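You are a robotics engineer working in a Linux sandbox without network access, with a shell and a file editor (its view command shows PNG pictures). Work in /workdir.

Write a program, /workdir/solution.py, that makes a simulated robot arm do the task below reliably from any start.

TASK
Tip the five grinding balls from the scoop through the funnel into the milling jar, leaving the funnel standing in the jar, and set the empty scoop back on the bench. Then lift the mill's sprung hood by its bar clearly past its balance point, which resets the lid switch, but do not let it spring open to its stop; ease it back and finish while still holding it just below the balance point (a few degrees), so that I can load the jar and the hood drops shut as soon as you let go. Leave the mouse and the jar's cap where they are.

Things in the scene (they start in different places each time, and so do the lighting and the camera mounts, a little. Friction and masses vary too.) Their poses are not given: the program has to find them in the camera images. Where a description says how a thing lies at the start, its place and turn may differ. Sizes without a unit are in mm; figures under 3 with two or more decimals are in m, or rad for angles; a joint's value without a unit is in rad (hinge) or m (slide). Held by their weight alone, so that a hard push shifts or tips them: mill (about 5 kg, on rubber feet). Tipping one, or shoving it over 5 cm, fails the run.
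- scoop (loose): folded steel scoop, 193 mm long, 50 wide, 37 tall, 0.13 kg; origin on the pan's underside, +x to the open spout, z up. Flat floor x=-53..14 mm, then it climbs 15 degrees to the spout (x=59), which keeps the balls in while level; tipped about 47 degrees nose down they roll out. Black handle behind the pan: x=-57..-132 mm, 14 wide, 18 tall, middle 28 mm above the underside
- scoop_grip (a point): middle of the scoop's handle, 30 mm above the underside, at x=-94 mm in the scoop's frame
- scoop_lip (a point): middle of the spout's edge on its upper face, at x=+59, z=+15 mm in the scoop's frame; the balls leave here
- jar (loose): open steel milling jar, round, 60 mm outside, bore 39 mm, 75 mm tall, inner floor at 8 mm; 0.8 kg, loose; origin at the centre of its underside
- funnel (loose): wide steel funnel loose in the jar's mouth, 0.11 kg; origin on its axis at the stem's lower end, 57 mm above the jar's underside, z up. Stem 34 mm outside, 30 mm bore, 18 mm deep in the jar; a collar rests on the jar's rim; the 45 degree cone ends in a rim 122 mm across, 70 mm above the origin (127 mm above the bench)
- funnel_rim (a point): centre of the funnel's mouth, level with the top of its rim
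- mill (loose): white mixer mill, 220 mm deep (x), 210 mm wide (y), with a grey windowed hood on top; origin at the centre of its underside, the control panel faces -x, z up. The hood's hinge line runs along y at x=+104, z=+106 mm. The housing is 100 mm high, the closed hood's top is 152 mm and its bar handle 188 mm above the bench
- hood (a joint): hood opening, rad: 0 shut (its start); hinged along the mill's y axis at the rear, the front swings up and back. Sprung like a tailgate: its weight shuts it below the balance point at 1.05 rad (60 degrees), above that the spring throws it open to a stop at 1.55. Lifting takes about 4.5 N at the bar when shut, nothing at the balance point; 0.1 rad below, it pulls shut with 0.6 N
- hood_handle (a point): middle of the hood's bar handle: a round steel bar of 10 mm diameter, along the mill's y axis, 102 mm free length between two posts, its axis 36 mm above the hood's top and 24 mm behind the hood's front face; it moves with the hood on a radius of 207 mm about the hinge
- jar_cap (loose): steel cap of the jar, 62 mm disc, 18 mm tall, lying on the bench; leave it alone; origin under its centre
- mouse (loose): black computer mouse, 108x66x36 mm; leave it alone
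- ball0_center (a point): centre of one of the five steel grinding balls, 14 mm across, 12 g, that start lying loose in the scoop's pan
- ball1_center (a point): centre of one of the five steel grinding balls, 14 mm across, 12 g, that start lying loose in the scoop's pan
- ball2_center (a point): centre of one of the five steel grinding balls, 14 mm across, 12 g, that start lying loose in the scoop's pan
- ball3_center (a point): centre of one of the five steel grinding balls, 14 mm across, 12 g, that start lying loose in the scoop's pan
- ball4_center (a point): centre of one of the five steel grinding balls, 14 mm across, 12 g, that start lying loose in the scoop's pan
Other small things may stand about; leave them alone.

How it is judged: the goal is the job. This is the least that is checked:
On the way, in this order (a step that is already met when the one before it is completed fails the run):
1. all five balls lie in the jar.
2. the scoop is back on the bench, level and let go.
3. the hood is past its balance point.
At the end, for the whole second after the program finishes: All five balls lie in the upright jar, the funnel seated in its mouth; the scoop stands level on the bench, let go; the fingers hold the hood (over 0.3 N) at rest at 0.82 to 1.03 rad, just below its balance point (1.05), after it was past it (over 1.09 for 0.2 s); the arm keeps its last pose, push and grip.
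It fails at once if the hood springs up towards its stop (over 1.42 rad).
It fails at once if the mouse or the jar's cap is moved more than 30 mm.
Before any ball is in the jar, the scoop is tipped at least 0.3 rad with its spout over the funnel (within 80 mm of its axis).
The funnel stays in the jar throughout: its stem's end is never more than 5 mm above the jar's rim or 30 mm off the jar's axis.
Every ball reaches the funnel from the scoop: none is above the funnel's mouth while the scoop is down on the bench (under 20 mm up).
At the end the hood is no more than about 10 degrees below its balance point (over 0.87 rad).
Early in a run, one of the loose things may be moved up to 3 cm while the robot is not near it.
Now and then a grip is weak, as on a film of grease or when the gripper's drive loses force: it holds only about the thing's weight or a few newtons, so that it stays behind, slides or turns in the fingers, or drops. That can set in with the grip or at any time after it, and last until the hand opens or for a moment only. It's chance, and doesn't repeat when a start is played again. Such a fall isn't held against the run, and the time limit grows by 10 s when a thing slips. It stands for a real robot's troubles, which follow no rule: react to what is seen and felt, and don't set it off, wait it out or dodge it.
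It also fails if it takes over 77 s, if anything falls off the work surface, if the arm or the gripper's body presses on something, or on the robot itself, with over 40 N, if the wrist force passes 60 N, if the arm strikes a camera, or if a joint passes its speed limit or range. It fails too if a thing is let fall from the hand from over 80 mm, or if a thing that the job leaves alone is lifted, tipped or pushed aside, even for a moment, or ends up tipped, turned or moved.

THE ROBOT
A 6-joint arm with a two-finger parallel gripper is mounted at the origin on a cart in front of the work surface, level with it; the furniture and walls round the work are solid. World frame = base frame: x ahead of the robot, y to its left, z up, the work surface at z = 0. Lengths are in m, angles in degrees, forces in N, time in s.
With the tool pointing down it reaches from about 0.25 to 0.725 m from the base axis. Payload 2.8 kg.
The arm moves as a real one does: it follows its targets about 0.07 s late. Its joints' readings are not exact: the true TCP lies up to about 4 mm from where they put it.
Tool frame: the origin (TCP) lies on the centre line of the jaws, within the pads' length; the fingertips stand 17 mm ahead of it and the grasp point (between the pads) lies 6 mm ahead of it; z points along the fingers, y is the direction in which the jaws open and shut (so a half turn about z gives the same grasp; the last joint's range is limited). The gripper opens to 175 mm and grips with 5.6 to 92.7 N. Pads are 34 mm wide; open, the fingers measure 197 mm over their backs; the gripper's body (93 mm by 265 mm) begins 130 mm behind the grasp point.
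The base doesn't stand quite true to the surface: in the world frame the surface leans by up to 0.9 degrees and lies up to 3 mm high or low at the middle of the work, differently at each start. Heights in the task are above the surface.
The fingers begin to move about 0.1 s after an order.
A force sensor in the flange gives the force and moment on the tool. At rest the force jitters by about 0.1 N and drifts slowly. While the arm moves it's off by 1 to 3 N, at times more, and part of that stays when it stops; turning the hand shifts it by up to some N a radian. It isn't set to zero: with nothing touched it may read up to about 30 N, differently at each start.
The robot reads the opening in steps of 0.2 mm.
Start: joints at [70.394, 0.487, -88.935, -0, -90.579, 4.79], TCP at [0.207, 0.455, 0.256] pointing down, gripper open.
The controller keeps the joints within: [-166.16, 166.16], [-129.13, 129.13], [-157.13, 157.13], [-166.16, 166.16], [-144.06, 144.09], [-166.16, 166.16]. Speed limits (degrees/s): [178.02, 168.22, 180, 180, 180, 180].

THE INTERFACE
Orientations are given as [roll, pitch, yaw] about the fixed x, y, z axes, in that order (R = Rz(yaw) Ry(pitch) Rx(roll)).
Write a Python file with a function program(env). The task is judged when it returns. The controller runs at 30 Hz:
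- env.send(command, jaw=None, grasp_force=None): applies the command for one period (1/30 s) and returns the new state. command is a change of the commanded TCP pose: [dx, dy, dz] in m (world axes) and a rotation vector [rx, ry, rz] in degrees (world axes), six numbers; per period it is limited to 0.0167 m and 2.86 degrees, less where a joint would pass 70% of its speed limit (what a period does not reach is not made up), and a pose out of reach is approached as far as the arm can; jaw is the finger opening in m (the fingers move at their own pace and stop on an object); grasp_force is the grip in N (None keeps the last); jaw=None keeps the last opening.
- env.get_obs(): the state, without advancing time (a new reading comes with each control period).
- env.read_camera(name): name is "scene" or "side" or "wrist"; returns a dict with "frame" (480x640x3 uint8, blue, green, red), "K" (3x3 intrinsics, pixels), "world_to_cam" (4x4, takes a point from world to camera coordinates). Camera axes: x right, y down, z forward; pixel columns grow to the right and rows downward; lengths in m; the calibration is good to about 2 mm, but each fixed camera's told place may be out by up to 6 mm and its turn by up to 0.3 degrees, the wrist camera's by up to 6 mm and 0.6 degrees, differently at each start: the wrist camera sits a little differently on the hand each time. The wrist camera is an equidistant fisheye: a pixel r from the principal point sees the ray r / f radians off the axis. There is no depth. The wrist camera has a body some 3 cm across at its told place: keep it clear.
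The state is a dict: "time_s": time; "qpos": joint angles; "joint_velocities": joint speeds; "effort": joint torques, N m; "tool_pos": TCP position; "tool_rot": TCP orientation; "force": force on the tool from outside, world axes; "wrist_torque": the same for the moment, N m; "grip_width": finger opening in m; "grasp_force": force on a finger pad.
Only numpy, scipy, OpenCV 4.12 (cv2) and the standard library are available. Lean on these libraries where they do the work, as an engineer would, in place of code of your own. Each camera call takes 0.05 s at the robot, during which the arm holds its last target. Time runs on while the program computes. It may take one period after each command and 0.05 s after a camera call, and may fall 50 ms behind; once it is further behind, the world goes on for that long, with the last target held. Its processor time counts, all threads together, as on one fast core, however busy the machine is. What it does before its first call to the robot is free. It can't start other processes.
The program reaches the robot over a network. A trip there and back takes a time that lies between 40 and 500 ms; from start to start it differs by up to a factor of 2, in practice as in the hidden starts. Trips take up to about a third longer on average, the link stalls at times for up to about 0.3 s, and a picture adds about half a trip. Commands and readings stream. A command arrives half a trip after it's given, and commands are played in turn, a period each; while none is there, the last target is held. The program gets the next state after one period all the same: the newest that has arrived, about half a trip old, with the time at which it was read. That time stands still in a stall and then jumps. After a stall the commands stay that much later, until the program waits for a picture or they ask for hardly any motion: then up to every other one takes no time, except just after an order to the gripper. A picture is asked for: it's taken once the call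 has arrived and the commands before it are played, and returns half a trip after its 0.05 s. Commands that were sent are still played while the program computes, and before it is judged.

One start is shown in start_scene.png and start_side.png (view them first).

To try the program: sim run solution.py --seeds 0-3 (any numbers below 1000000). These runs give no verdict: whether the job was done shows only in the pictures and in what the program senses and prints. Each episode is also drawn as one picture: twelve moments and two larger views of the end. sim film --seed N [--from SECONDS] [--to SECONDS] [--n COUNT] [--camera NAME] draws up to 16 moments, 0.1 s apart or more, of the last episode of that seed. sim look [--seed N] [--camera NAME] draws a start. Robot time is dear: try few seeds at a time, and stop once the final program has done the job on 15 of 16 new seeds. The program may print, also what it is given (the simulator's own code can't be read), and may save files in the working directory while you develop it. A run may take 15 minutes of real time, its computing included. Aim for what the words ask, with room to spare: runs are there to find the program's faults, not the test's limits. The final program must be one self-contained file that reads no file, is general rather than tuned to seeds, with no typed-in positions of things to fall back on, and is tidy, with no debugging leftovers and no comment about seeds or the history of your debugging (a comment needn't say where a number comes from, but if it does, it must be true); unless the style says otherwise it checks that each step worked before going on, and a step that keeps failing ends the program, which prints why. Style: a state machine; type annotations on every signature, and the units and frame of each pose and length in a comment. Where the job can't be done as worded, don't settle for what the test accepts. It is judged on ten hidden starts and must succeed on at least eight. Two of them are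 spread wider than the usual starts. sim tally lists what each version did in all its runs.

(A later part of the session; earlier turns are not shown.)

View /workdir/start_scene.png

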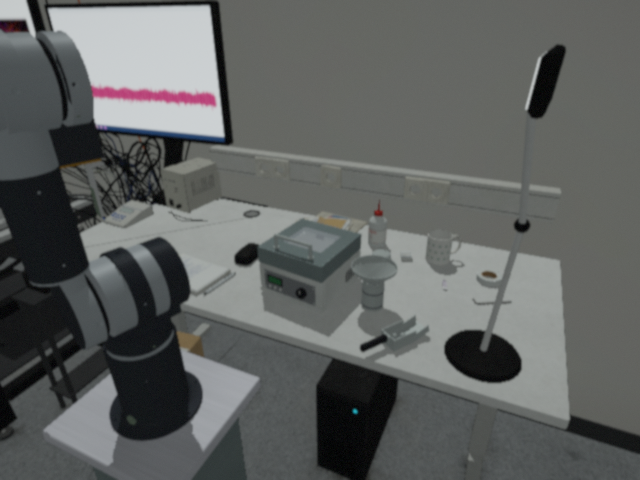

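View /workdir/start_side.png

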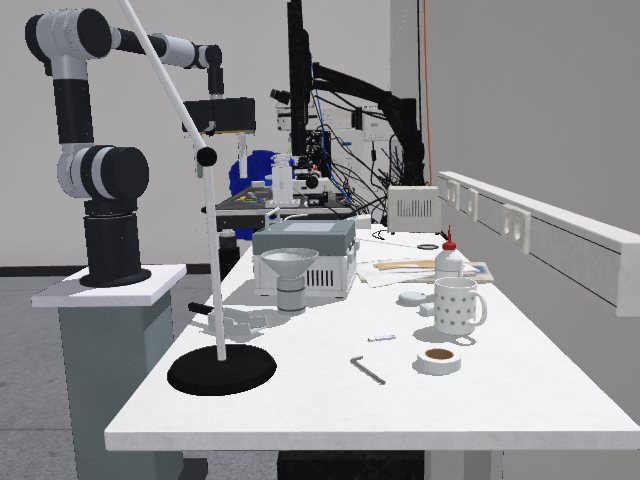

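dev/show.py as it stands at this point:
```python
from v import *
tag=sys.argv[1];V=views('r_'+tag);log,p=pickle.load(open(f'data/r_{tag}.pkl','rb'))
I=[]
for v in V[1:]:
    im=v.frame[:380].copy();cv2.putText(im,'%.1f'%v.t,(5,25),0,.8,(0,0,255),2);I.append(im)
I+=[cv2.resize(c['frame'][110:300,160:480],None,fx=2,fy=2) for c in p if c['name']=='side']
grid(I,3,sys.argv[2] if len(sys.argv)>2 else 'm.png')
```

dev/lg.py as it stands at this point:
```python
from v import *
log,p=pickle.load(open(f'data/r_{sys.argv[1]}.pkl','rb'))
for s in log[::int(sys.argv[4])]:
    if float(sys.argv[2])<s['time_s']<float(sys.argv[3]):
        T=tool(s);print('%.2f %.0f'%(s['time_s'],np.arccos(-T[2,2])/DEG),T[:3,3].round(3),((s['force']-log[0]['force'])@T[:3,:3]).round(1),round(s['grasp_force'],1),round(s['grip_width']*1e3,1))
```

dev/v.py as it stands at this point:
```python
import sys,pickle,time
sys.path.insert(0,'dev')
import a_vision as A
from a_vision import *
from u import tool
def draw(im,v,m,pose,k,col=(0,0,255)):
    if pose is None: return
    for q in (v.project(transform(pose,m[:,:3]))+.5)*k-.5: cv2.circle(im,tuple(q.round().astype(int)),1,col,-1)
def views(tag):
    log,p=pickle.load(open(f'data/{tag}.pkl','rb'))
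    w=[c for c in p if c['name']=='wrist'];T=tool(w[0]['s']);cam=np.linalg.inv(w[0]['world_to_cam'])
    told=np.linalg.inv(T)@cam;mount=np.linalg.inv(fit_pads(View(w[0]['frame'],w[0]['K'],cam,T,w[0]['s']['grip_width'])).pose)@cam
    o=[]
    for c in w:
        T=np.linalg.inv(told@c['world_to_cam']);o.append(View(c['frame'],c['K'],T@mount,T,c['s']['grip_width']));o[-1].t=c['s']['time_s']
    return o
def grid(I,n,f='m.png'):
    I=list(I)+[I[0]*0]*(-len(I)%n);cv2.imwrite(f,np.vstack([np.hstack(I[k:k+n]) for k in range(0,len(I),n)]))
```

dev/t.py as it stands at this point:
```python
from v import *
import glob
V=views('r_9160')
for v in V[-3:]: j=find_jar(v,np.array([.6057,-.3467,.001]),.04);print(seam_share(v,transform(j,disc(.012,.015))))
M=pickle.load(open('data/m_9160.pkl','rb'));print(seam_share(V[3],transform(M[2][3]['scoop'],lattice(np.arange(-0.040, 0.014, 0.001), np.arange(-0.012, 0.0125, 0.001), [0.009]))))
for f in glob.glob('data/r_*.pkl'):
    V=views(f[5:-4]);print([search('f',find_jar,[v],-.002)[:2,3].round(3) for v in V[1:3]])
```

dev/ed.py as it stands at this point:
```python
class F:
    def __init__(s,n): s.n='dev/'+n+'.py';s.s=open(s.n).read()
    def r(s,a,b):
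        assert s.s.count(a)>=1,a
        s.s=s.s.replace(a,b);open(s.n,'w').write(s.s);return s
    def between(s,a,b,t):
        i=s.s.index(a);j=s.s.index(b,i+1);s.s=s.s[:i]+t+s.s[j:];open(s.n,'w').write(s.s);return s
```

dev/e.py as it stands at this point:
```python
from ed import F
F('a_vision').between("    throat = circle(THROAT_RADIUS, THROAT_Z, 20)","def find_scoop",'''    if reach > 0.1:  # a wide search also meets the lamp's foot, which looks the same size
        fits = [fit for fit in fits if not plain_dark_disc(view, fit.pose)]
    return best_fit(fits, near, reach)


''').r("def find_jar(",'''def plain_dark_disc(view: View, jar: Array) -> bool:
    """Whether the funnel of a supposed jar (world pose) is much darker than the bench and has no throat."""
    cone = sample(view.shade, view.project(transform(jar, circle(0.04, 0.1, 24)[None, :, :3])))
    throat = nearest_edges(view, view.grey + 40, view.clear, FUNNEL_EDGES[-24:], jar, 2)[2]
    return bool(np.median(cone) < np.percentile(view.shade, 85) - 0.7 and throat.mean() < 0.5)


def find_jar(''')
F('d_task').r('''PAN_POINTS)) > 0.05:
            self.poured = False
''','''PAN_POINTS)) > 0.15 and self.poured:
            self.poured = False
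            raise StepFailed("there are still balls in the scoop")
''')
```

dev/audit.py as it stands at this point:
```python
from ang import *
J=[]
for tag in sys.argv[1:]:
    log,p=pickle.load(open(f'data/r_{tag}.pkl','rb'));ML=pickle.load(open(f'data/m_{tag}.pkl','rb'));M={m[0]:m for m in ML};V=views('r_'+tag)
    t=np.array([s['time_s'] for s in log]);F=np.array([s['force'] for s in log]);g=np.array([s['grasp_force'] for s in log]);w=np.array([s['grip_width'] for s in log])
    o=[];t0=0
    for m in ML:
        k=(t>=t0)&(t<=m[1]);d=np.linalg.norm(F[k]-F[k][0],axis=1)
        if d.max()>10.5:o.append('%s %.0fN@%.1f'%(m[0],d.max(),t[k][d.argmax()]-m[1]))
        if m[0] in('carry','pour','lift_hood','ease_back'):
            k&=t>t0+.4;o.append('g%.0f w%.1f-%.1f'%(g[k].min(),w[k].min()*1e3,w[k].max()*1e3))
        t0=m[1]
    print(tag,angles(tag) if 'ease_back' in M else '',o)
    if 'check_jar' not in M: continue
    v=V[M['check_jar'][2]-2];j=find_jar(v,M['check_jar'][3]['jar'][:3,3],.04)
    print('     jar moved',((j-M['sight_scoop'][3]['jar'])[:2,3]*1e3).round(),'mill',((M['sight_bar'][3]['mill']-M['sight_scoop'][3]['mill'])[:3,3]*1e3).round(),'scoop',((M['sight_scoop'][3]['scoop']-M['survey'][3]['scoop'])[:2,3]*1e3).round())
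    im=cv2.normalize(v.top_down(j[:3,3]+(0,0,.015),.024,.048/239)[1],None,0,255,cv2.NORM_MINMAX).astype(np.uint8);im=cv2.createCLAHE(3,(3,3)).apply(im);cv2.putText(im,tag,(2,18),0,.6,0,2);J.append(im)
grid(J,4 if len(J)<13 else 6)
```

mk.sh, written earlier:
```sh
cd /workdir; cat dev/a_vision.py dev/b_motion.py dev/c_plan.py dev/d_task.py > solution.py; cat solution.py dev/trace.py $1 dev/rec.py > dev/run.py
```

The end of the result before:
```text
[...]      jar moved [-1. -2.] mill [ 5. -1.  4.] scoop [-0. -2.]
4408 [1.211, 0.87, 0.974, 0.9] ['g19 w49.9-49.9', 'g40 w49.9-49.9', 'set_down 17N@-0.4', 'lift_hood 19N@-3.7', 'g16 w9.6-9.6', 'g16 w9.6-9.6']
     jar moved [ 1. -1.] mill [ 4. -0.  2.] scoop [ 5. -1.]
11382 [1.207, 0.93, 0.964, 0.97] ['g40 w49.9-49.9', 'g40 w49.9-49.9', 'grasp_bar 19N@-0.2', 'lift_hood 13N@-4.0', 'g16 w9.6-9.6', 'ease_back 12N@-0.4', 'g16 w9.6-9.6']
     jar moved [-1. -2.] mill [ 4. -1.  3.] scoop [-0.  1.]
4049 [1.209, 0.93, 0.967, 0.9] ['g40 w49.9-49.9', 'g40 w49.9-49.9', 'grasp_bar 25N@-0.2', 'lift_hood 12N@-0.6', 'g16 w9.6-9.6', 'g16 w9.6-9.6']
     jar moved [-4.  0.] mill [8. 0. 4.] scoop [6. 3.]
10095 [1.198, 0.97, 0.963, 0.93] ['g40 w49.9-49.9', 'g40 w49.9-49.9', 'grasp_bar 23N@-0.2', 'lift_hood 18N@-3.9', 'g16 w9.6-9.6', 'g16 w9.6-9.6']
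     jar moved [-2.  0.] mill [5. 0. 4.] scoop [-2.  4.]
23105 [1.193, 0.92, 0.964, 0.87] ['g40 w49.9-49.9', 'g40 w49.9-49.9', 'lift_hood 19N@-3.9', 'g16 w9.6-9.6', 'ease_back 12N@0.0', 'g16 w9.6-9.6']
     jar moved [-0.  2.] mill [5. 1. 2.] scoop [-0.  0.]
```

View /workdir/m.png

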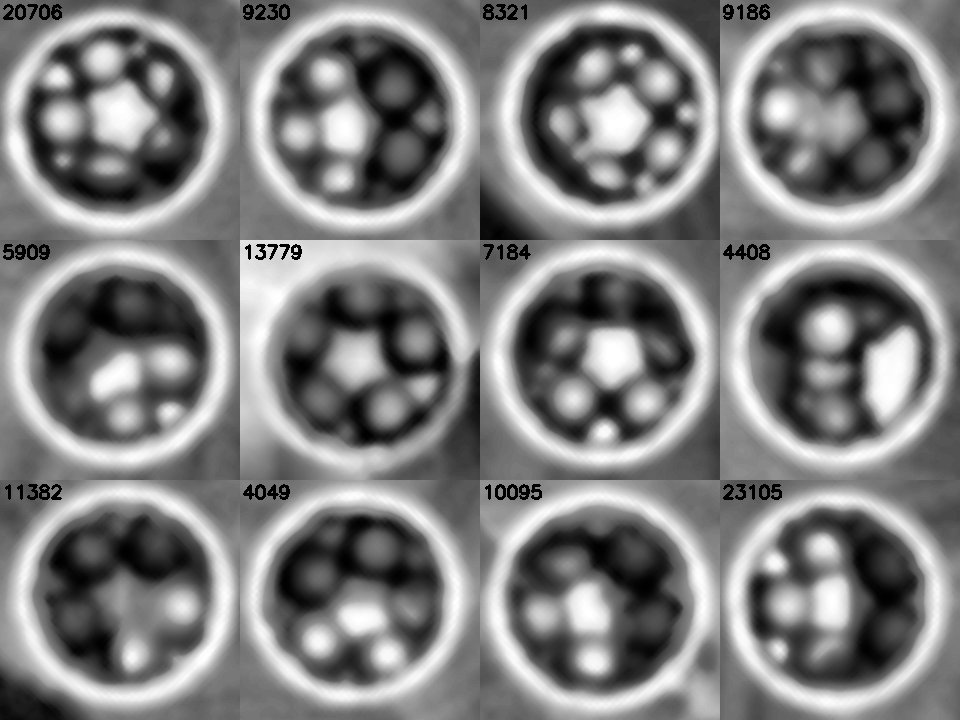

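```bash
cd /workdir; python3 dev/show.py 4408; python3 dev/lg.py 4408 11.2 14.3 1 | awk '{ if ($(NF-1)<39) print}'; python3 dev/lg.py 4408 22.8 23.7 2; python3 dev/lg.py 4049 38.9 39.6 1; cat > dev/t.py <<'E'
from v import *
V=views('r_4408');M={m[0]:m for m in pickle.load(open('data/m_4408.pkl','rb'))};v=V[M['check_jar'][2]-2];u,w=v.project(transform(M['check_jar'][3]['jar'],(0,0,.07))).astype(int)
cv2.imwrite('m2.png',cv2.resize(cv2.normalize(v.frame[w-24:w+24,u-24:u+24],None,0,255,cv2.NORM_MINMAX),None,fx=14,fy=14,interpolation=cv2.INTER_CUBIC))
E
python3 dev/t.py
```

View /workdir/m.png

View /workdir/m2.png

```text
11.23 0 [ 0.469 -0.331  0.029] [-1.8 -5.8  0.1] 10.6 50.0
11.27 0 [ 0.469 -0.331  0.029] [-1.7 -5.7 -0.1] 15.5 49.9
11.30 0 [ 0.469 -0.331  0.029] [-1.8 -5.4 -0.3] 18.2 49.9
11.33 0 [ 0.469 -0.331  0.029] [-2.1 -5.4  0.2] 18.9 49.9
11.37 0 [ 0.469 -0.331  0.029] [-2.1 -5.4 -0.4] 19.1 49.9
11.40 0 [ 0.469 -0.331  0.029] [-2.1 -5.3  0.1] 19.2 49.9
11.43 0 [ 0.469 -0.331  0.029] [-1.6 -5.7  0.1] 19.2 49.9
11.47 0 [ 0.469 -0.331  0.029] [-1.9 -5.3 -0.4] 19.2 49.9
11.50 0 [ 0.469 -0.331  0.029] [-1.9 -5.3  0.2] 19.2 49.9
11.53 0 [ 0.468 -0.331  0.029] [-1.8 -6.4  1.4] 19.2 49.9
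11.57 0 [ 0.468 -0.331  0.029] [-1.6 -5.   2.9] 19.2 49.9
11.60 0 [ 0.467 -0.33   0.03 ] [-1.9 -4.7  3.1] 19.2 49.9
11.63 0 [ 0.467 -0.33   0.032] [-1.2 -4.8  3.7] 19.2 49.9
22.84 0 [ 0.468 -0.331  0.04 ] [-2.4 -5.5  1. ] 8.0 50.0
22.91 0 [ 0.469 -0.331  0.038] [-1.5 -5.7  1.3] 8.0 50.0
22.98 0 [ 0.469 -0.331  0.036] [-2.2 -5.2  1.1] 8.0 50.0
23.04 0 [ 0.468 -0.331  0.033] [-2.1 -5.3  1.6] 8.0 50.0
23.07 0 [ 0.468 -0.331  0.033] [-2.8 -5.4  2.2] 8.0 50.0
23.07 0 [ 0.468 -0.331  0.033] [-2.8 -5.4  2.2] 8.0 50.0
23.24 0 [ 0.469 -0.331  0.03 ] [ -2.9  -3.  -12.3] 8.0 50.0
23.31 0 [ 0.469 -0.331  0.03 ] [ -2.5  -2.3 -13.1] 8.0 50.0
23.38 0 [ 0.469 -0.331  0.03 ] [ -2.8  -2.3 -12.8] 8.0 50.0
23.44 0 [ 0.469 -0.331  0.03 ] [-1.2 -5.4  0.2] 0.0 52.8
23.51 0 [ 0.469 -0.331  0.029] [-2.1 -5.2 -0.5] 0.0 64.9
23.57 0 [ 0.469 -0.331  0.029] [-1.5 -5.2 -0.2] 0.0 70.3
23.64 0 [ 0.469 -0.331  0.029] [-1.9 -5.4 -0.6] 0.0 71.6
38.92 24 [ 0.456 -0.003  0.188] [ 3.5  1.4 -1.4] 0.0 30.0
38.96 24 [ 0.456 -0.003  0.188] [ 3.4  1.1 -1.5] 0.0 30.0
38.99 24 [ 0.456 -0.003  0.188] [ 3.4  1.3 -1.5] 0.0 30.0
39.02 24 [ 0.456 -0.003  0.188] [ 3.3  1.  -1.7] 0.0 30.0
39.05 24 [ 0.456 -0.003  0.188] [ 3.2  0.9 -1.6] 0.0 30.0
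39.09 24 [ 0.456 -0.003  0.188] [ 3.2  1.3 -1.6] 0.0 30.0
39.12 24 [ 0.456 -0.003  0.188] [ 3.4  1.1 -1.4] 0.0 30.0
39.16 24 [ 0.456 -0.003  0.188] [ 2.9  1.2 -1.4] 0.0 28.2
39.19 24 [ 0.456 -0.003  0.188] [ 3.1  1.4 -1.7] 0.0 23.0
39.22 24 [ 0.456 -0.003  0.188] [ 3.3  1.5 -1.4] 0.0 17.9
39.26 24 [ 0.455 -0.003  0.188] [ -0.8  21.  -15. ] 21.9 9.6
39.29 24 [ 0.455 -0.003  0.187] [ 1.2  7.6 -7.6] 16.0 9.6
39.33 24 [ 0.455 -0.003  0.187] [ 1.7  7.  -7.5] 16.0 9.6
39.35 24 [ 0.455 -0.003  0.187] [ 1.9  7.1 -7.1] 16.0 9.6
39.39 24 [ 0.455 -0.003  0.187] [ 2.3  7.  -7.3] 16.0 9.6
39.42 24 [ 0.455 -0.003  0.187] [ 1.7  7.3 -7.6] 16.0 9.6
39.46 24 [ 0.455 -0.003  0.187] [ 2.   7.1 -7.6] 16.0 9.6
39.48 24 [ 0.455 -0.003  0.187] [ 1.9  7.5 -7.1] 16.0 9.6
39.52 24 [ 0.455 -0.003  0.187] [ 1.9  7.2 -7.4] 16.0 9.6
39.56 24 [ 0.455 -0.003  0.187] [ 1.8  6.7 -7.5] 16.0 9.6
39.59 24 [ 0.455 -0.003  0.187] [ 2.1  7.3 -7.5] 16.0 9.6
```

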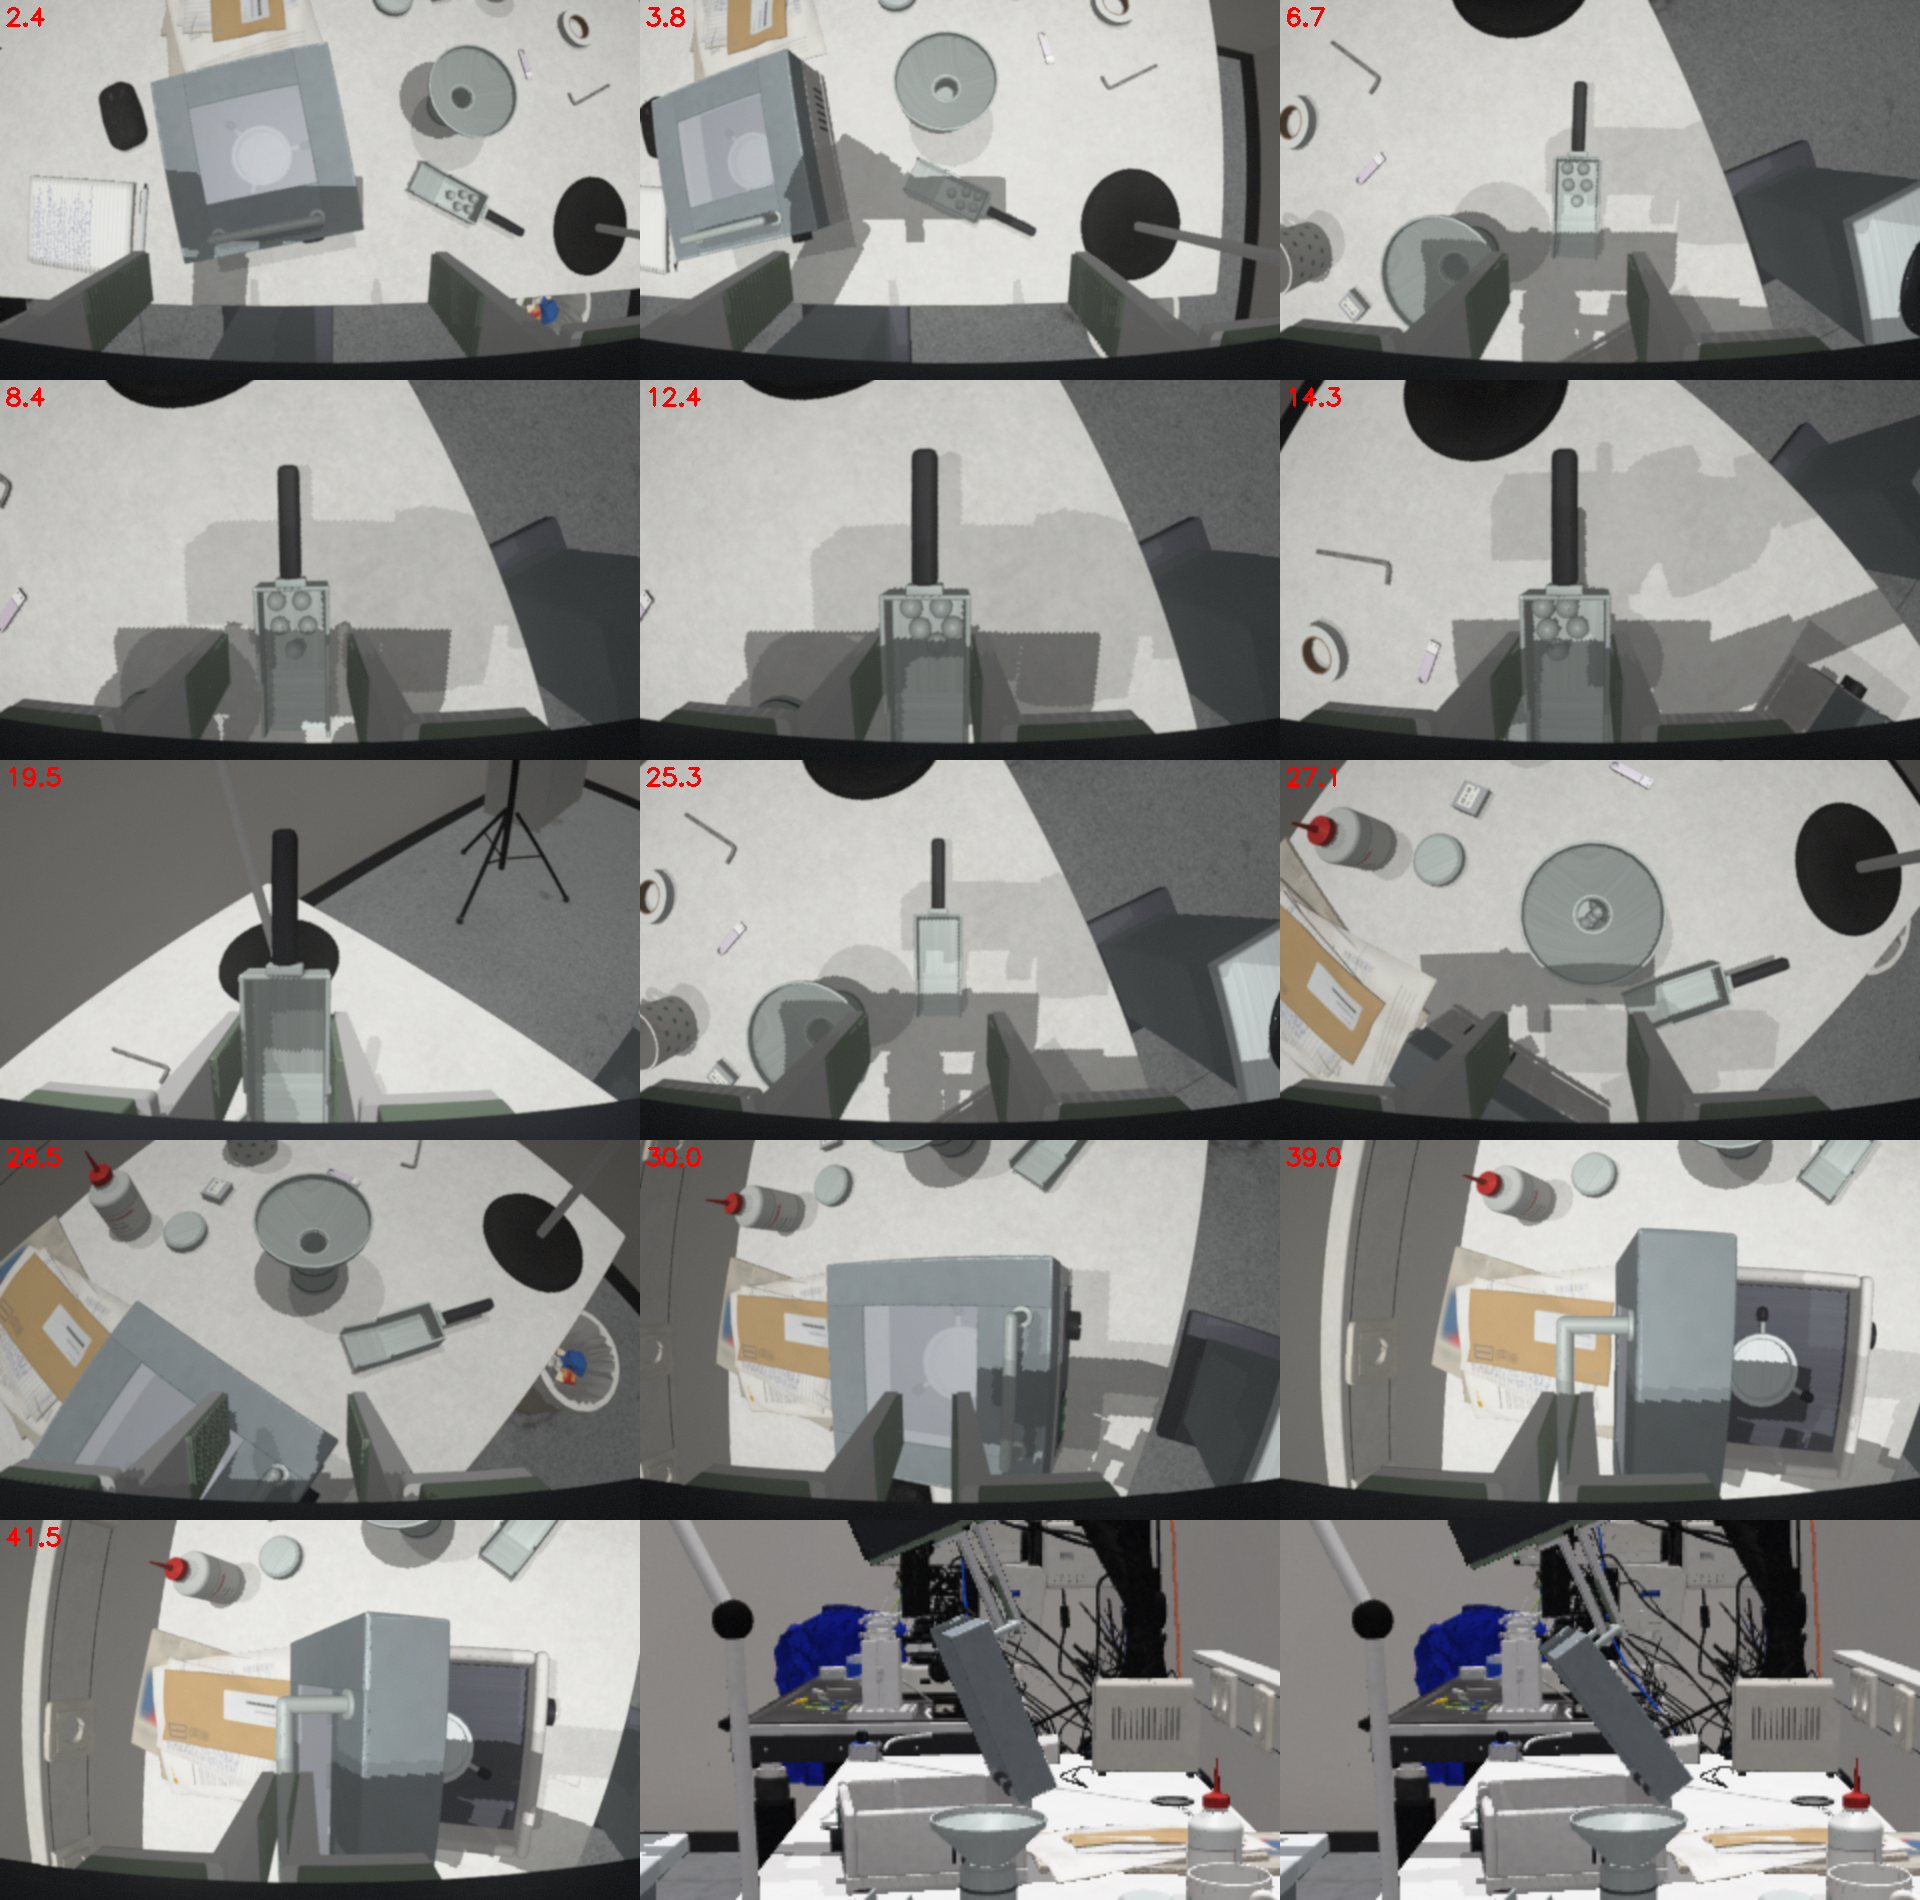

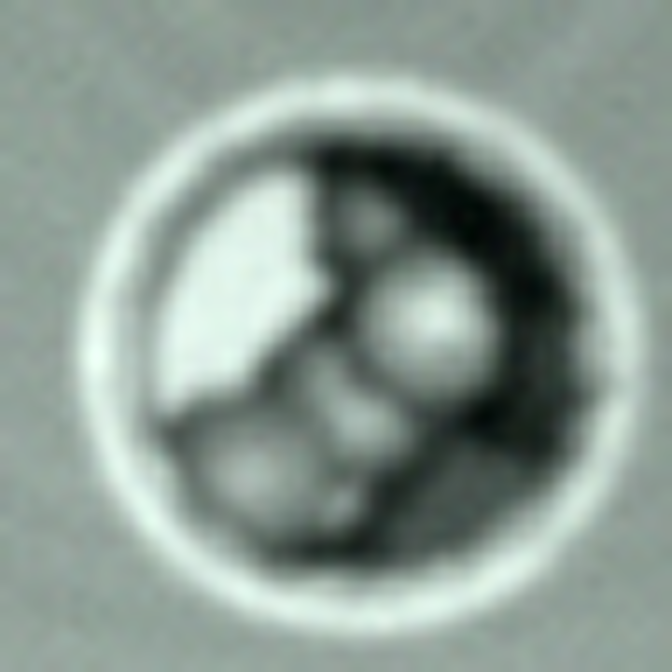

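```bash
cd /workdir; cat > dev/e.py <<'E'
from ed import F
F('d_task').r("< LIGHT_FORCE / 2","< 0.65 * SCOOP_FORCE").r("        self.robot.rest(0.2)\n        self.check_hold()\n","        self.robot.rest(0.4)\n")
E
python3 dev/e.py; cat > dev/inj.py <<'E'

_p0=program
def program(env):
    send=env.send;st=dict(n=0,jaw=1,t=0,k=0);tag=int(abs(env.log[0]['force'][0])*1000)
    # grip number -> (trigger, kind)
    plan={5909:{1:(lambda s,t:s['tool_pos'][2]>.072,'drop'),3:(lambda s,t:t>1.2,'drop')},
          10095:{1:(lambda s,t:t>4.6,'weak'),3:(lambda s,t:t>1.5,'gap')}}[tag]
    def f(c,jaw=None,grasp_force=None):
        s=env.get_obs()
        if jaw is not None:
            if jaw==0 and st['jaw']>0: st.update(n=st['n']+1,t=s['time_s'],k=0)
            st['jaw']=jaw
        elif st['jaw']==0 and st['n'] in plan:
            trig,kind=plan[st['n']]
            if st['k'] or trig(s,s['time_s']-st['t']):
                st['k']+=1
                if st['k']==1:
                    print('inject',kind,s['time_s'])
                    if kind=='weak': grasp_force=5.6
                    else: jaw=s['grip_width']+(.012 if kind=='gap' else .003 if st['n']==1 else .06)
                if kind=='drop' and st['k']==(5 if st['n']==1 else 16): jaw=0
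        return send(c,jaw=jaw,grasp_force=grasp_force)
    env.send=f;_p0(env)
E
sh dev/mk.sh dev/inj.py; OMP_NUM_THREADS=1 timeout 400 python3 dev/mock.py 2 8 && timeout 2400 sim run dev/run.py --seeds 10,16; python3 dev/audit.py 5909 10095
```

View /workdir/m.png

```bash
cd /workdir; cat dev/d_task.py; awk 'length>100{print FILENAME": "FNR}' dev/[abcd]_*.py
```

```text
39.0055555555559 39.866666666666966
seed 10: ran (62.08 s, 1.88 s of it while the program computed)
  peaks (forces smoothed over 0.04 s; joint_speed as a share of its limit): {'wrist_N': 41.29, 'joint_speed': 0.54}
  printed:
    tag 5909
    mill [ 0.538  -0.0601 -0.001 ] -2 jar [ 0.5863 -0.3262 -0.0009] scoop [ 0.4321 -0.3913 -0.0012] -50 lamp [ 0.4284 -0.597   0.0104]
    grasp [-0.  0. -0.] [-0.013  0.     0.031] pour dir 40 carry z 0.18
    inject drop 12.125
    12.3 s, CARRY failed: the grip on the scoop gave way
    mill [ 0.538  -0.0601 -0.001 ] -2 jar [ 0.5865 -0.3263 -0.0009] scoop [ 0.432  -0.3939 -0.0014] -60 lamp [ 0.4284 -0.597   0.0104]
    grasp [-0.  0.  0.] [-0.013  0.     0.031] pour dir 40 carry z 0.18
    inject drop 44.825
    45.8 s, LIFT_HOOD failed: the hood did not get past its balance point
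    calibrate 0.0 survey 2.0 sight_scoop 3.8 grasp_scoop 5.9 carry 10.5 [scoop_s 0.00] set_down 12.3 check_scoop 13.3 [seam_sh 0.32] sight_scoop 14.7 grasp_scoop 15.9 carry 20.5 [scoop_s 0.00] [scoop_s 0.00] pour 24.5 set_down 29.4 check_scoop 34.5 [seam_sh 0.00] check_jar 36.2 [seam_sh 0.57] [seam_sh 0.01] [open_sh 1.00] sight_bar 39.0 grasp_bar 40.6 lift_hood 44.0 release_bar 45.8 sight_bar 48.1 grasp_bar 49.2 lift_hood 52.6 ease_back 57.9 bar lean 0
    Done: balls poured, scoop set down, hood held at 0.97 rad.
seed 16: ran (66.18 s, 1.84 s of it while the program computed)
  peaks (forces smoothed over 0.04 s; joint_speed as a share of its limit): {'wrist_N': 14.77, 'joint_speed': 0.54}
  printed:
    tag 10095
    mill [ 0.5017 -0.0513 -0.0035] 18 jar [ 0.5866 -0.3132 -0.0033] scoop [ 0.4357 -0.2756 -0.0032] 42 lamp [ 0.4289 -0.6126  0.0084]
    grasp [-0.  0. -0.] [-0.013  0.     0.031] pour dir 40 carry z 0.178
    inject weak 14.4
    14.5 s, POUR failed: the grip on the scoop gave way
    mill [ 0.5017 -0.0513 -0.0035] 18 jar [ 0.5876 -0.3132 -0.0032] scoop [ 0.433  -0.2745 -0.0029] 43 lamp [ 0.4289 -0.6126  0.0084]
    grasp [-0.  0.  0.] [-0.013  0.     0.031] pour dir 40 carry z 0.178
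    inject gap 48.85
    49.8 s, LIFT_HOOD failed: the hood did not get past its balance point
    calibrate 0.0 survey 2.0 sight_scoop 3.7 grasp_scoop 5.6 carry 10.2 [scoop_s 0.00] [scoop_s 0.00] pour 13.5 set_down 14.5 check_scoop 18.2 [seam_sh 0.40] sight_scoop 19.8 grasp_scoop 20.8 carry 25.4 [scoop_s 0.00] [scoop_s 0.00] pour 28.6 set_down 33.5 check_scoop 37.9 [seam_sh 0.03] check_jar 39.6 [seam_sh 0.52] [seam_sh 0.00] [open_sh 1.00] sight_bar 42.9 grasp_bar 44.3 lift_hood 47.8 release_bar 49.8 sight_bar 52.2 grasp_bar 53.4 lift_hood 56.8 ease_back 62.1 bar lean 0
    Done: balls poured, scoop set down, hood held at 0.97 rad.
seed 10 drawn, picture: /workdir/pics/film_34_10.png
seed 16 drawn, picture: /workdir/pics/film_34_16.png
2 run
5909 [1.21, 0.97, 0.972, 0.78] ['g40 w49.9-49.9', 'g40 w49.9-49.9', 'set_down 19N@-0.6', 'release_bar 44N@-2.4', 'lift_hood 11N@-4.9', 'g16 w8.8-9.3', 'ease_back 11N@-0.1', 'g16 w8.8-8.8']
     jar moved [ 1. -2.] mill [ 9. -1.  0.] scoop [2. 0.]
10095 [1.195, 0.93, 0.965, 0.94] ['g40 w49.9-49.9', 'g40 w49.9-49.9', 'g40 w49.9-49.9', 'release_bar 17N@-3.3', 'grasp_bar 23N@-0.2', 'lift_hood 17N@-3.8', 'g16 w9.6-9.6', 'g16 w9.6-9.6']
     jar moved [-2.  1.] mill [ 5. -0.  4.] scoop [-5.  4.]
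```

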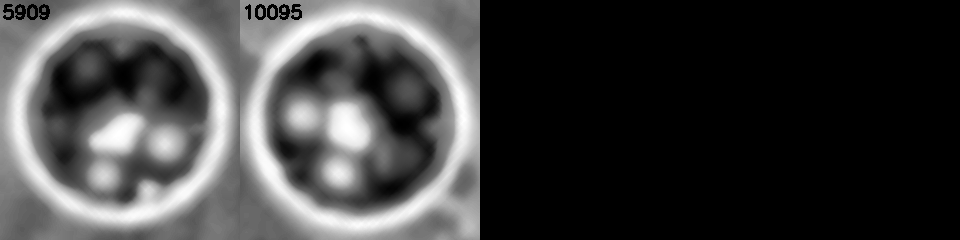

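```text

# ---------------------------------------------------------------- the job

# Tool poses (world frame) for the first look at the bench. The way there stays close to the
# base, under no furniture.
WAY_IN = shift(0.31, 0.20, 0.33) @ turn("z", 25 * DEG) @ DOWN
LEFT_LOOKOUT = shift(0.43, -0.10, 0.38) @ turn("y", -4 * DEG) @ DOWN
RIGHT_LOOKOUT = shift(0.425, -0.31, 0.37) @ turn("y", -4 * DEG) @ DOWN

SCOOP_FORCE, BAR_FORCE, LIGHT_FORCE = 40.0, 16.0, 8.0
TOUCH_FORCE = 7.0
MOST_FAILURES = 3  # of any one state


class State(Enum):
    CALIBRATE = auto()
    SURVEY = auto()
    SIGHT_SCOOP = auto()
    GRASP_SCOOP = auto()
    CARRY = auto()
    POUR = auto()
    SET_DOWN = auto()
    CHECK_SCOOP = auto()
    CHECK_JAR = auto()
    SIGHT_BAR = auto()
    GRASP_BAR = auto()
    LIFT_HOOD = auto()
    EASE_BACK = auto()
    RELEASE_BAR = auto()
    DONE = auto()


class Job:
    """The state machine: each state's method gives the next state or raises StepFailed."""

    bench: Bench
    plan: Plan
    bar_hold: Array  # tool pose from the bar's middle, in the mill's axes

    def __init__(self, env: Any) -> None:
        self.robot = Robot(env)
        self.poured = False
        self.unloaded = np.zeros(3)  # force reading before the jaws close on the bar, world axes
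        self.failures: Counter[State] = Counter()

    def run(self) -> None:
        # State: its method, and the state to go to if it fails.
        table: dict[State, tuple[Callable[[], State], State]] = {
            State.CALIBRATE: (self.calibrate, State.CALIBRATE),
            State.SURVEY: (self.survey, State.SURVEY),
            State.SIGHT_SCOOP: (self.sight_scoop, State.SURVEY),
            State.GRASP_SCOOP: (self.grasp_scoop, State.SIGHT_SCOOP),
            State.CARRY: (self.carry, State.SET_DOWN),
            State.POUR: (self.pour, State.SET_DOWN),
            State.SET_DOWN: (self.set_down, State.CHECK_SCOOP),
            State.CHECK_SCOOP: (self.check_scoop, State.SURVEY),
            State.CHECK_JAR: (self.check_jar, State.CHECK_JAR),
            State.SIGHT_BAR: (self.sight_bar, State.SIGHT_BAR),
            State.GRASP_BAR: (self.grasp_bar, State.RELEASE_BAR),
            State.LIFT_HOOD: (self.lift_hood, State.RELEASE_BAR),
            State.EASE_BACK: (self.ease_back, State.RELEASE_BAR),
            State.RELEASE_BAR: (self.release_bar, State.SIGHT_BAR),
        }
        state = State.CALIBRATE
        while state is not State.DONE:
            action, fallback = table[state]
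            try:
                state = action()
            except StepFailed as reason:
                self.failures[state] += 1
                print(f"{self.robot.state['time_s']:.1f} s, {state.name} failed: {reason}")
                if self.failures[state] >= MOST_FAILURES:
                    print(f"Stopping: {state.name} keeps failing.")
                    return
                state = fallback
        print(f"Done: balls poured, scoop set down, hood held at {self.hood_angle():.2f} rad.")

    # -- shared moves and checks

    def travel(self, goal: Array) -> None:
        """Take the empty hand to a world pose over the top of everything, clear of the lamp."""
        start = self.robot.target
        up = at_height(start, max(start[2, 3], SAFE_Z))
        over = at_height(goal, max(goal[2, 3], SAFE_Z))
        routes = [[up, over, goal]]
        for place in (up, over, at_height(RIGHT_LOOKOUT, over[2, 3])):
            turning = [shift(*(place - pose)[:3, 3]) @ pose for pose in (up, over)]
            routes.append([up, *turning, over, goal])
        for wanted in (0.02, LEAST_CLEARANCE):  # m
            for route in routes:
                if self.bench.route_clearance(route[:-1], PAN_WIDTH + JAW_PLAY) > wanted:
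                    self.robot.move(*route, speed=0.35)
                    return
        raise StepFailed("there is no clear way for the hand")

    def approach(self, goal: Array) -> float:
        """Creep to a world pose, backing off if the hand meets something; gives the m left to go."""
        robot = self.robot
        start, unloaded = robot.target, robot.rest(0.2)

        def touching() -> bool:
            return bool(np.linalg.norm(robot.state["force"] - unloaded) > TOUCH_FORCE)

        if not robot.move(goal, speed=0.035, until=touching):
            robot.rest(0.1)
            if not touching():
                return 0.0
        touch, back = robot.tool()[:3, 3], (start - goal)[:3, 3]
        retreat = touch + 0.003 * back / np.linalg.norm(back) - robot.target[:3, 3]
        for _ in range(2):
            robot.step(shift(*retreat / 2) @ robot.target)
        return float(np.linalg.norm(goal[:3, 3] - touch))

    def first_clear(self, tools: Sequence[Array]) -> Array:
        """The first world tool pose with ample room, or else the one with the most."""
        gaps = self.bench.clearance(np.array(tools), PAN_WIDTH + JAW_PLAY)
        return tools[gaps.clip(max=0.02).argmax()]

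    def scoop_lookout(self) -> Array:
        """World tool pose, turned as for the grasp, from which the whole scoop is in view."""
        middle = transform(self.bench.scoop, (-0.035, 0, 0))
        level = shift(*middle[:2], SAFE_Z) @ turn("z", heading(self.plan.grasp)) @ DOWN
        return self.first_clear([level @ shift(-back, aside, 0) for aside in (0, 0.04, -0.04)
                                 for back in (0.055, 0.025, 0.09, 0.0, 0.13)])  # m, tool frame

    def near(self, pose: Array) -> Array:
        """World point (m) on the bench below a world pose; the mill gives the bench's height."""
        return np.r_[pose[:2, 3], self.bench.mill[2, 3]]

    def track(self, view: View) -> float:
        """Update the jar and the mill if the picture shows them; gives the larger move, m."""
        bench = self.bench
        before = np.array([bench.jar, bench.mill])
        jar = find_jar(view, self.near(bench.jar), 0.04)
        mill = find_mill(view, self.near(bench.mill), 0.04)
        if jar is not None:
            bench.jar = jar
        if mill is not None and abs(heading(mill) - heading(bench.mill)) < 30 * DEG:
            bench.mill = mill
        return float(np.linalg.norm(([bench.jar, bench.mill] - before)[:, :2, 3], axis=1).max())

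    def look_at_jar(self, distance: float, slant: float) -> View:
        """Find the funnel with the camera distance m to one side of its axis, slanted towards it."""
        aside = shift(-distance, 0, 0) @ turn("y", -slant) @ DOWN @ shift(*-self.robot.mount[:3, 3])
        yaws = np.roll([-45, -25, -60, -5], -self.failures[State.CHECK_JAR]) * DEG
        self.travel(self.first_clear([at_height(self.bench.jar @ turn("z", yaw) @ aside, SAFE_Z)
                                      for yaw in yaws]))
        view = self.robot.look()
        jar = find_jar(view, self.near(self.bench.jar), 0.04)
        if jar is None:
            raise StepFailed("the funnel is not seen standing in the jar")
        self.bench.jar = jar
        return view

    def holding(self, width: float) -> bool:
        """Whether the jaws stand at the width (m) of the thing they should hold."""
        return -0.004 < self.robot.opening - width < 0.006

    def scoop_loose(self) -> bool:
        return (not self.holding(self.plan.width)
                or self.robot.state["grasp_force"] < 0.65 * SCOOP_FORCE)

    def scoop_lost(self) -> bool:
        return self.robot.opening < 0.7 * self.plan.width

    def move_scoop(self, *waypoints: Array, speed: float = 0.22,
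                   turn_rate: float = 75 * DEG) -> None:
        if self.robot.move(*waypoints, speed=speed, turn_rate=turn_rate, until=self.scoop_loose):
            raise StepFailed("the grip on the scoop gave way")

    def check_hold(self) -> None:
        """See that the scoop still sits in the fingers as it was gripped."""
        view = self.robot.look()
        if self.scoop_loose():
            raise StepFailed("the grip on the scoop gave way")
        if abs(scoop_swing(view, self.plan.grip)) > 15 * DEG:
            raise StepFailed("the scoop has turned in the fingers")

    def hood_angle(self) -> float:
        """Hood angle at which the bar lies midway between the pads."""
        tool = np.linalg.inv(self.bench.mill) @ self.robot.tool()
        angles = np.linspace(-0.2, 1.55, 351)
        bars = HINGE + turn("y", angles)[:, :3, :3] @ (BAR - HINGE)
        return float(angles[np.abs((bars - tool[:3, 3]) @ tool[:3, 1]).argmin()])

    def swing_hood(self, angle: float, speed: float, until: Callable[[], bool]) -> None:
        """Lead the bar along its arc to a hood angle at speed m/s, stopping if until() holds.

        The hand yields to strain along the bar and along the fingers, which leaves the angle as is.
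        """
        robot = self.robot
        arc = [on_bar(self.bench.mill, self.bar_hold, a)
               for a in np.linspace(self.hood_angle(), angle, 16)]
        offset = (np.linalg.inv(arc[0]) @ robot.target)[:3, 3] * (1, 0, 1)  # m, tool frame
        give = np.zeros(3)  # m, tool frame
        for target in robot.path([pose @ shift(*offset) for pose in arc[1:]], speed, 30 * DEG):
            strain = (robot.state["force"] - self.unloaded) @ target[:3, :3] * (1, 0, 1)
            give += 0.0004 * PERIOD * (strain - strain.clip(-4, 4))
            give = (give + offset).clip(-0.006, 0.006) - offset
            robot.step(target @ shift(*give))
            if until():
                return

    def bar_loose(self) -> bool:
        return not self.holding(BAR_WIDTH)

    # -- states

    def calibrate(self) -> State:
        if self.failures[State.CALIBRATE]:
            self.robot.move(WAY_IN)
            self.robot.rest(0.4)
        self.robot.calibrate_camera()
        self.robot.move(WAY_IN, LEFT_LOOKOUT, speed=0.42)
        return State.SURVEY

    def survey(self) -> State:
        robot = self.robot
        lookouts = [raised(pose, 0.03 * self.failures[State.SURVEY])
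                    for pose in (LEFT_LOOKOUT, RIGHT_LOOKOUT)]
        if hasattr(self, "bench"):
            self.travel(lookouts[0])
            robot.set_jaws(FULL_OPENING, LIGHT_FORCE)
        elif self.failures[State.SURVEY]:
            robot.move(lookouts[0])
        views = [robot.look()]
        robot.move(lookouts[1], speed=0.4)
        views.append(robot.look())
        mill = search("mill", find_mill, views, 0.0)
        jar = search("funnel", find_jar, views[::-1], mill[2, 3])
        scoop = search("scoop", find_scoop, views[::-1], mill[2, 3])
        lamp = find_lamp(views[1], jar)
        self.bench = Bench(mill, jar, scoop, lamp)
        self.track(views[1])
        return State.CHECK_SCOOP if self.poured else State.SIGHT_SCOOP

    def sight_scoop(self) -> State:
        self.robot.order_jaws(PAN_WIDTH + JAW_PLAY, LIGHT_FORCE)
        self.plan = plan_pour(self.bench, self.robot.target)
        self.travel(self.scoop_lookout())
        view = self.robot.look()
        scoop = find_scoop(view, self.near(self.bench.scoop), 0.04)
        if scoop is None:
            raise StepFailed("the scoop is not where it was seen")
        self.bench.scoop = scoop
        self.track(view)
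        self.plan = plan_pour(self.bench, self.robot.target)
        return State.GRASP_SCOOP

    def grasp_scoop(self) -> State:
        robot, grasp = self.robot, self.plan.grasp
        robot.order_jaws(self.plan.width + JAW_PLAY, LIGHT_FORCE)
        self.travel(raised(grasp, 0.05))
        view = robot.look()
        seen = fit_edges(view, SCOOP_EDGES, self.bench.scoop, [0.003, 0.003, 0.002, 0, 0, 0.02])
        drift = (seen.pose - self.bench.scoop)[:2, 3]
        unseen = seen.support < 0.3 and self.plan.width == PAN_WIDTH  # the hand hides the handle
        if self.track(view) > 0.01 or np.linalg.norm(drift) > 0.007 or unseen:
            raise StepFailed("something has moved since it was last seen")
        if self.approach(grasp) > 0.006:
            raise StepFailed("the hand met something on its way down to the scoop")
        robot.set_jaws(0.0, LIGHT_FORCE)
        if abs(robot.opening - self.plan.width) > 0.008:
            robot.set_jaws(self.plan.width + JAW_PLAY, LIGHT_FORCE)
            raise StepFailed("the jaws did not close on the pan")
        robot.order_jaws(0.0, SCOOP_FORCE)
        return State.CARRY

    def carry(self) -> State:
        self.robot.move(self.plan.carry[0], speed=0.08)
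        self.check_hold()
        self.move_scoop(*self.plan.carry[1:])
        self.check_hold()
        return State.POUR

    def pour(self) -> State:
        poses = self.bench.jar @ self.plan.pour
        self.move_scoop(*poses[:3], speed=0.1, turn_rate=20 * DEG)
        self.move_scoop(*poses[3:5], turn_rate=8 * DEG)  # the balls start to roll up the spout
        self.move_scoop(*poses[5:], turn_rate=35 * DEG)
        self.robot.rest(0.4)
        self.poured = True
        return State.SET_DOWN

    def set_down(self) -> State:
        """Retrace the way from wherever the scoop is, stand it where it was and let go."""
        robot, plan = self.robot, self.plan
        way_out = to_poses(trajectory([*plan.carry, *(self.bench.jar @ plan.pour)],
                                      0.2, 60 * DEG, 0.08))
        here = np.linalg.norm(way_out - robot.target, axis=(1, 2)).argmin()
        robot.move(*way_out[here::-1], speed=0.28, until=self.scoop_lost)
        if not self.scoop_lost():
            robot.order_jaws(0.0, LIGHT_FORCE)  # lets the scoop settle flat as it lands
            self.approach(plan.grasp)
        robot.set_jaws(self.plan.width + JAW_PLAY, LIGHT_FORCE)
        return State.CHECK_SCOOP

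    def check_scoop(self) -> State:
        self.travel(self.scoop_lookout())
        view = self.robot.look()
        scoop = find_scoop(view, self.near(self.bench.scoop), 0.06)
        if scoop is None:
            raise StepFailed("the scoop is not seen standing on the bench")
        self.bench.scoop = scoop
        if seam_share(view, transform(scoop, PAN_POINTS)) > 0.15 and self.poured:
            self.poured = False
            raise StepFailed("there are still balls in the scoop")
        return State.CHECK_JAR if self.poured else State.SIGHT_SCOOP

    def check_jar(self) -> State:
        """Look down into the jar for the balls, then aslant to see that none is stuck above it."""
        view = self.look_at_jar(0.0, 0.0)
        if seam_share(view, transform(self.bench.jar, disc(0.012, 0.015))) < 0.2:
            raise StepFailed("no balls are seen in the jar")
        view = self.look_at_jar(0.25, 25 * DEG)
        seams = seam_share(view, transform(self.bench.jar, disc(0.009, THROAT_Z)))
        if open_share(view, self.bench.jar) < 0.75 and seams > 0.15:
            raise StepFailed("balls are stuck in the funnel's throat")
        return State.SIGHT_BAR

    def sight_bar(self) -> State:
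        self.robot.order_jaws(BAR_OPENING, LIGHT_FORCE)
        shut = on_bar(self.bench.mill @ shift(0.03, 0, 0), plan_bar_hold(self.bench), 0.0)
        self.travel(raised(shut, 0.09 + 0.03 * self.failures[State.SIGHT_BAR]))
        mill = find_mill(self.robot.look(), self.bench.mill[:3, 3], 0.05)
        if mill is None:
            raise StepFailed("the shut hood is not seen")
        self.bench.mill = mill
        self.bar_hold = plan_bar_hold(self.bench)
        return State.GRASP_BAR

    def grasp_bar(self) -> State:
        grasp = on_bar(self.bench.mill, self.bar_hold, 0.0)
        self.robot.move(grasp @ shift(0, 0, -0.035), speed=0.2)
        if self.approach(grasp) > 0.004:
            raise StepFailed("the hand met something on its way to the bar")
        self.unloaded = self.robot.rest(0.3)
        self.robot.set_jaws(0.0, BAR_FORCE)
        if not self.holding(BAR_WIDTH):
            raise StepFailed("the jaws did not close on the bar")
        return State.LIFT_HOOD

    def lift_hood(self) -> State:
        self.swing_hood(HOOD_PEAK, 0.06, self.bar_loose)
        self.robot.rest(0.7)
        if not self.holding(BAR_WIDTH) or self.hood_angle() < HOOD_BALANCE + 0.1:
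            raise StepFailed("the hood did not get past its balance point")
        return State.EASE_BACK

    def ease_back(self) -> State:
        self.swing_hood(HOOD_HOLD, 0.04, self.bar_loose)
        self.robot.rest(0.6)
        if not self.holding(BAR_WIDTH) or abs(self.hood_angle() - HOOD_HOLD) > 0.04:
            raise StepFailed("the hood is not held just below its balance point")
        return State.DONE

    def release_bar(self) -> State:
        """Lower the hood if the bar is still between the fingers, then let go and back off."""
        robot = self.robot
        if robot.opening > BAR_WIDTH / 2 and self.hood_angle() > 0.05:
            self.swing_hood(0.0, 0.08, lambda: robot.opening < BAR_WIDTH / 2)
        robot.set_jaws(BAR_OPENING, LIGHT_FORCE)
        robot.move(robot.target @ shift(0, 0, -0.04), speed=0.15)
        return State.SIGHT_BAR


def program(env: Any) -> None:
    cv2.setNumThreads(1)
    Job(env).run()
dev/a_vision.py: 334
dev/a_vision.py: 398
dev/a_vision.py: 423
dev/b_motion.py: 58
dev/d_task.py: 97
dev/d_task.py: 143
```

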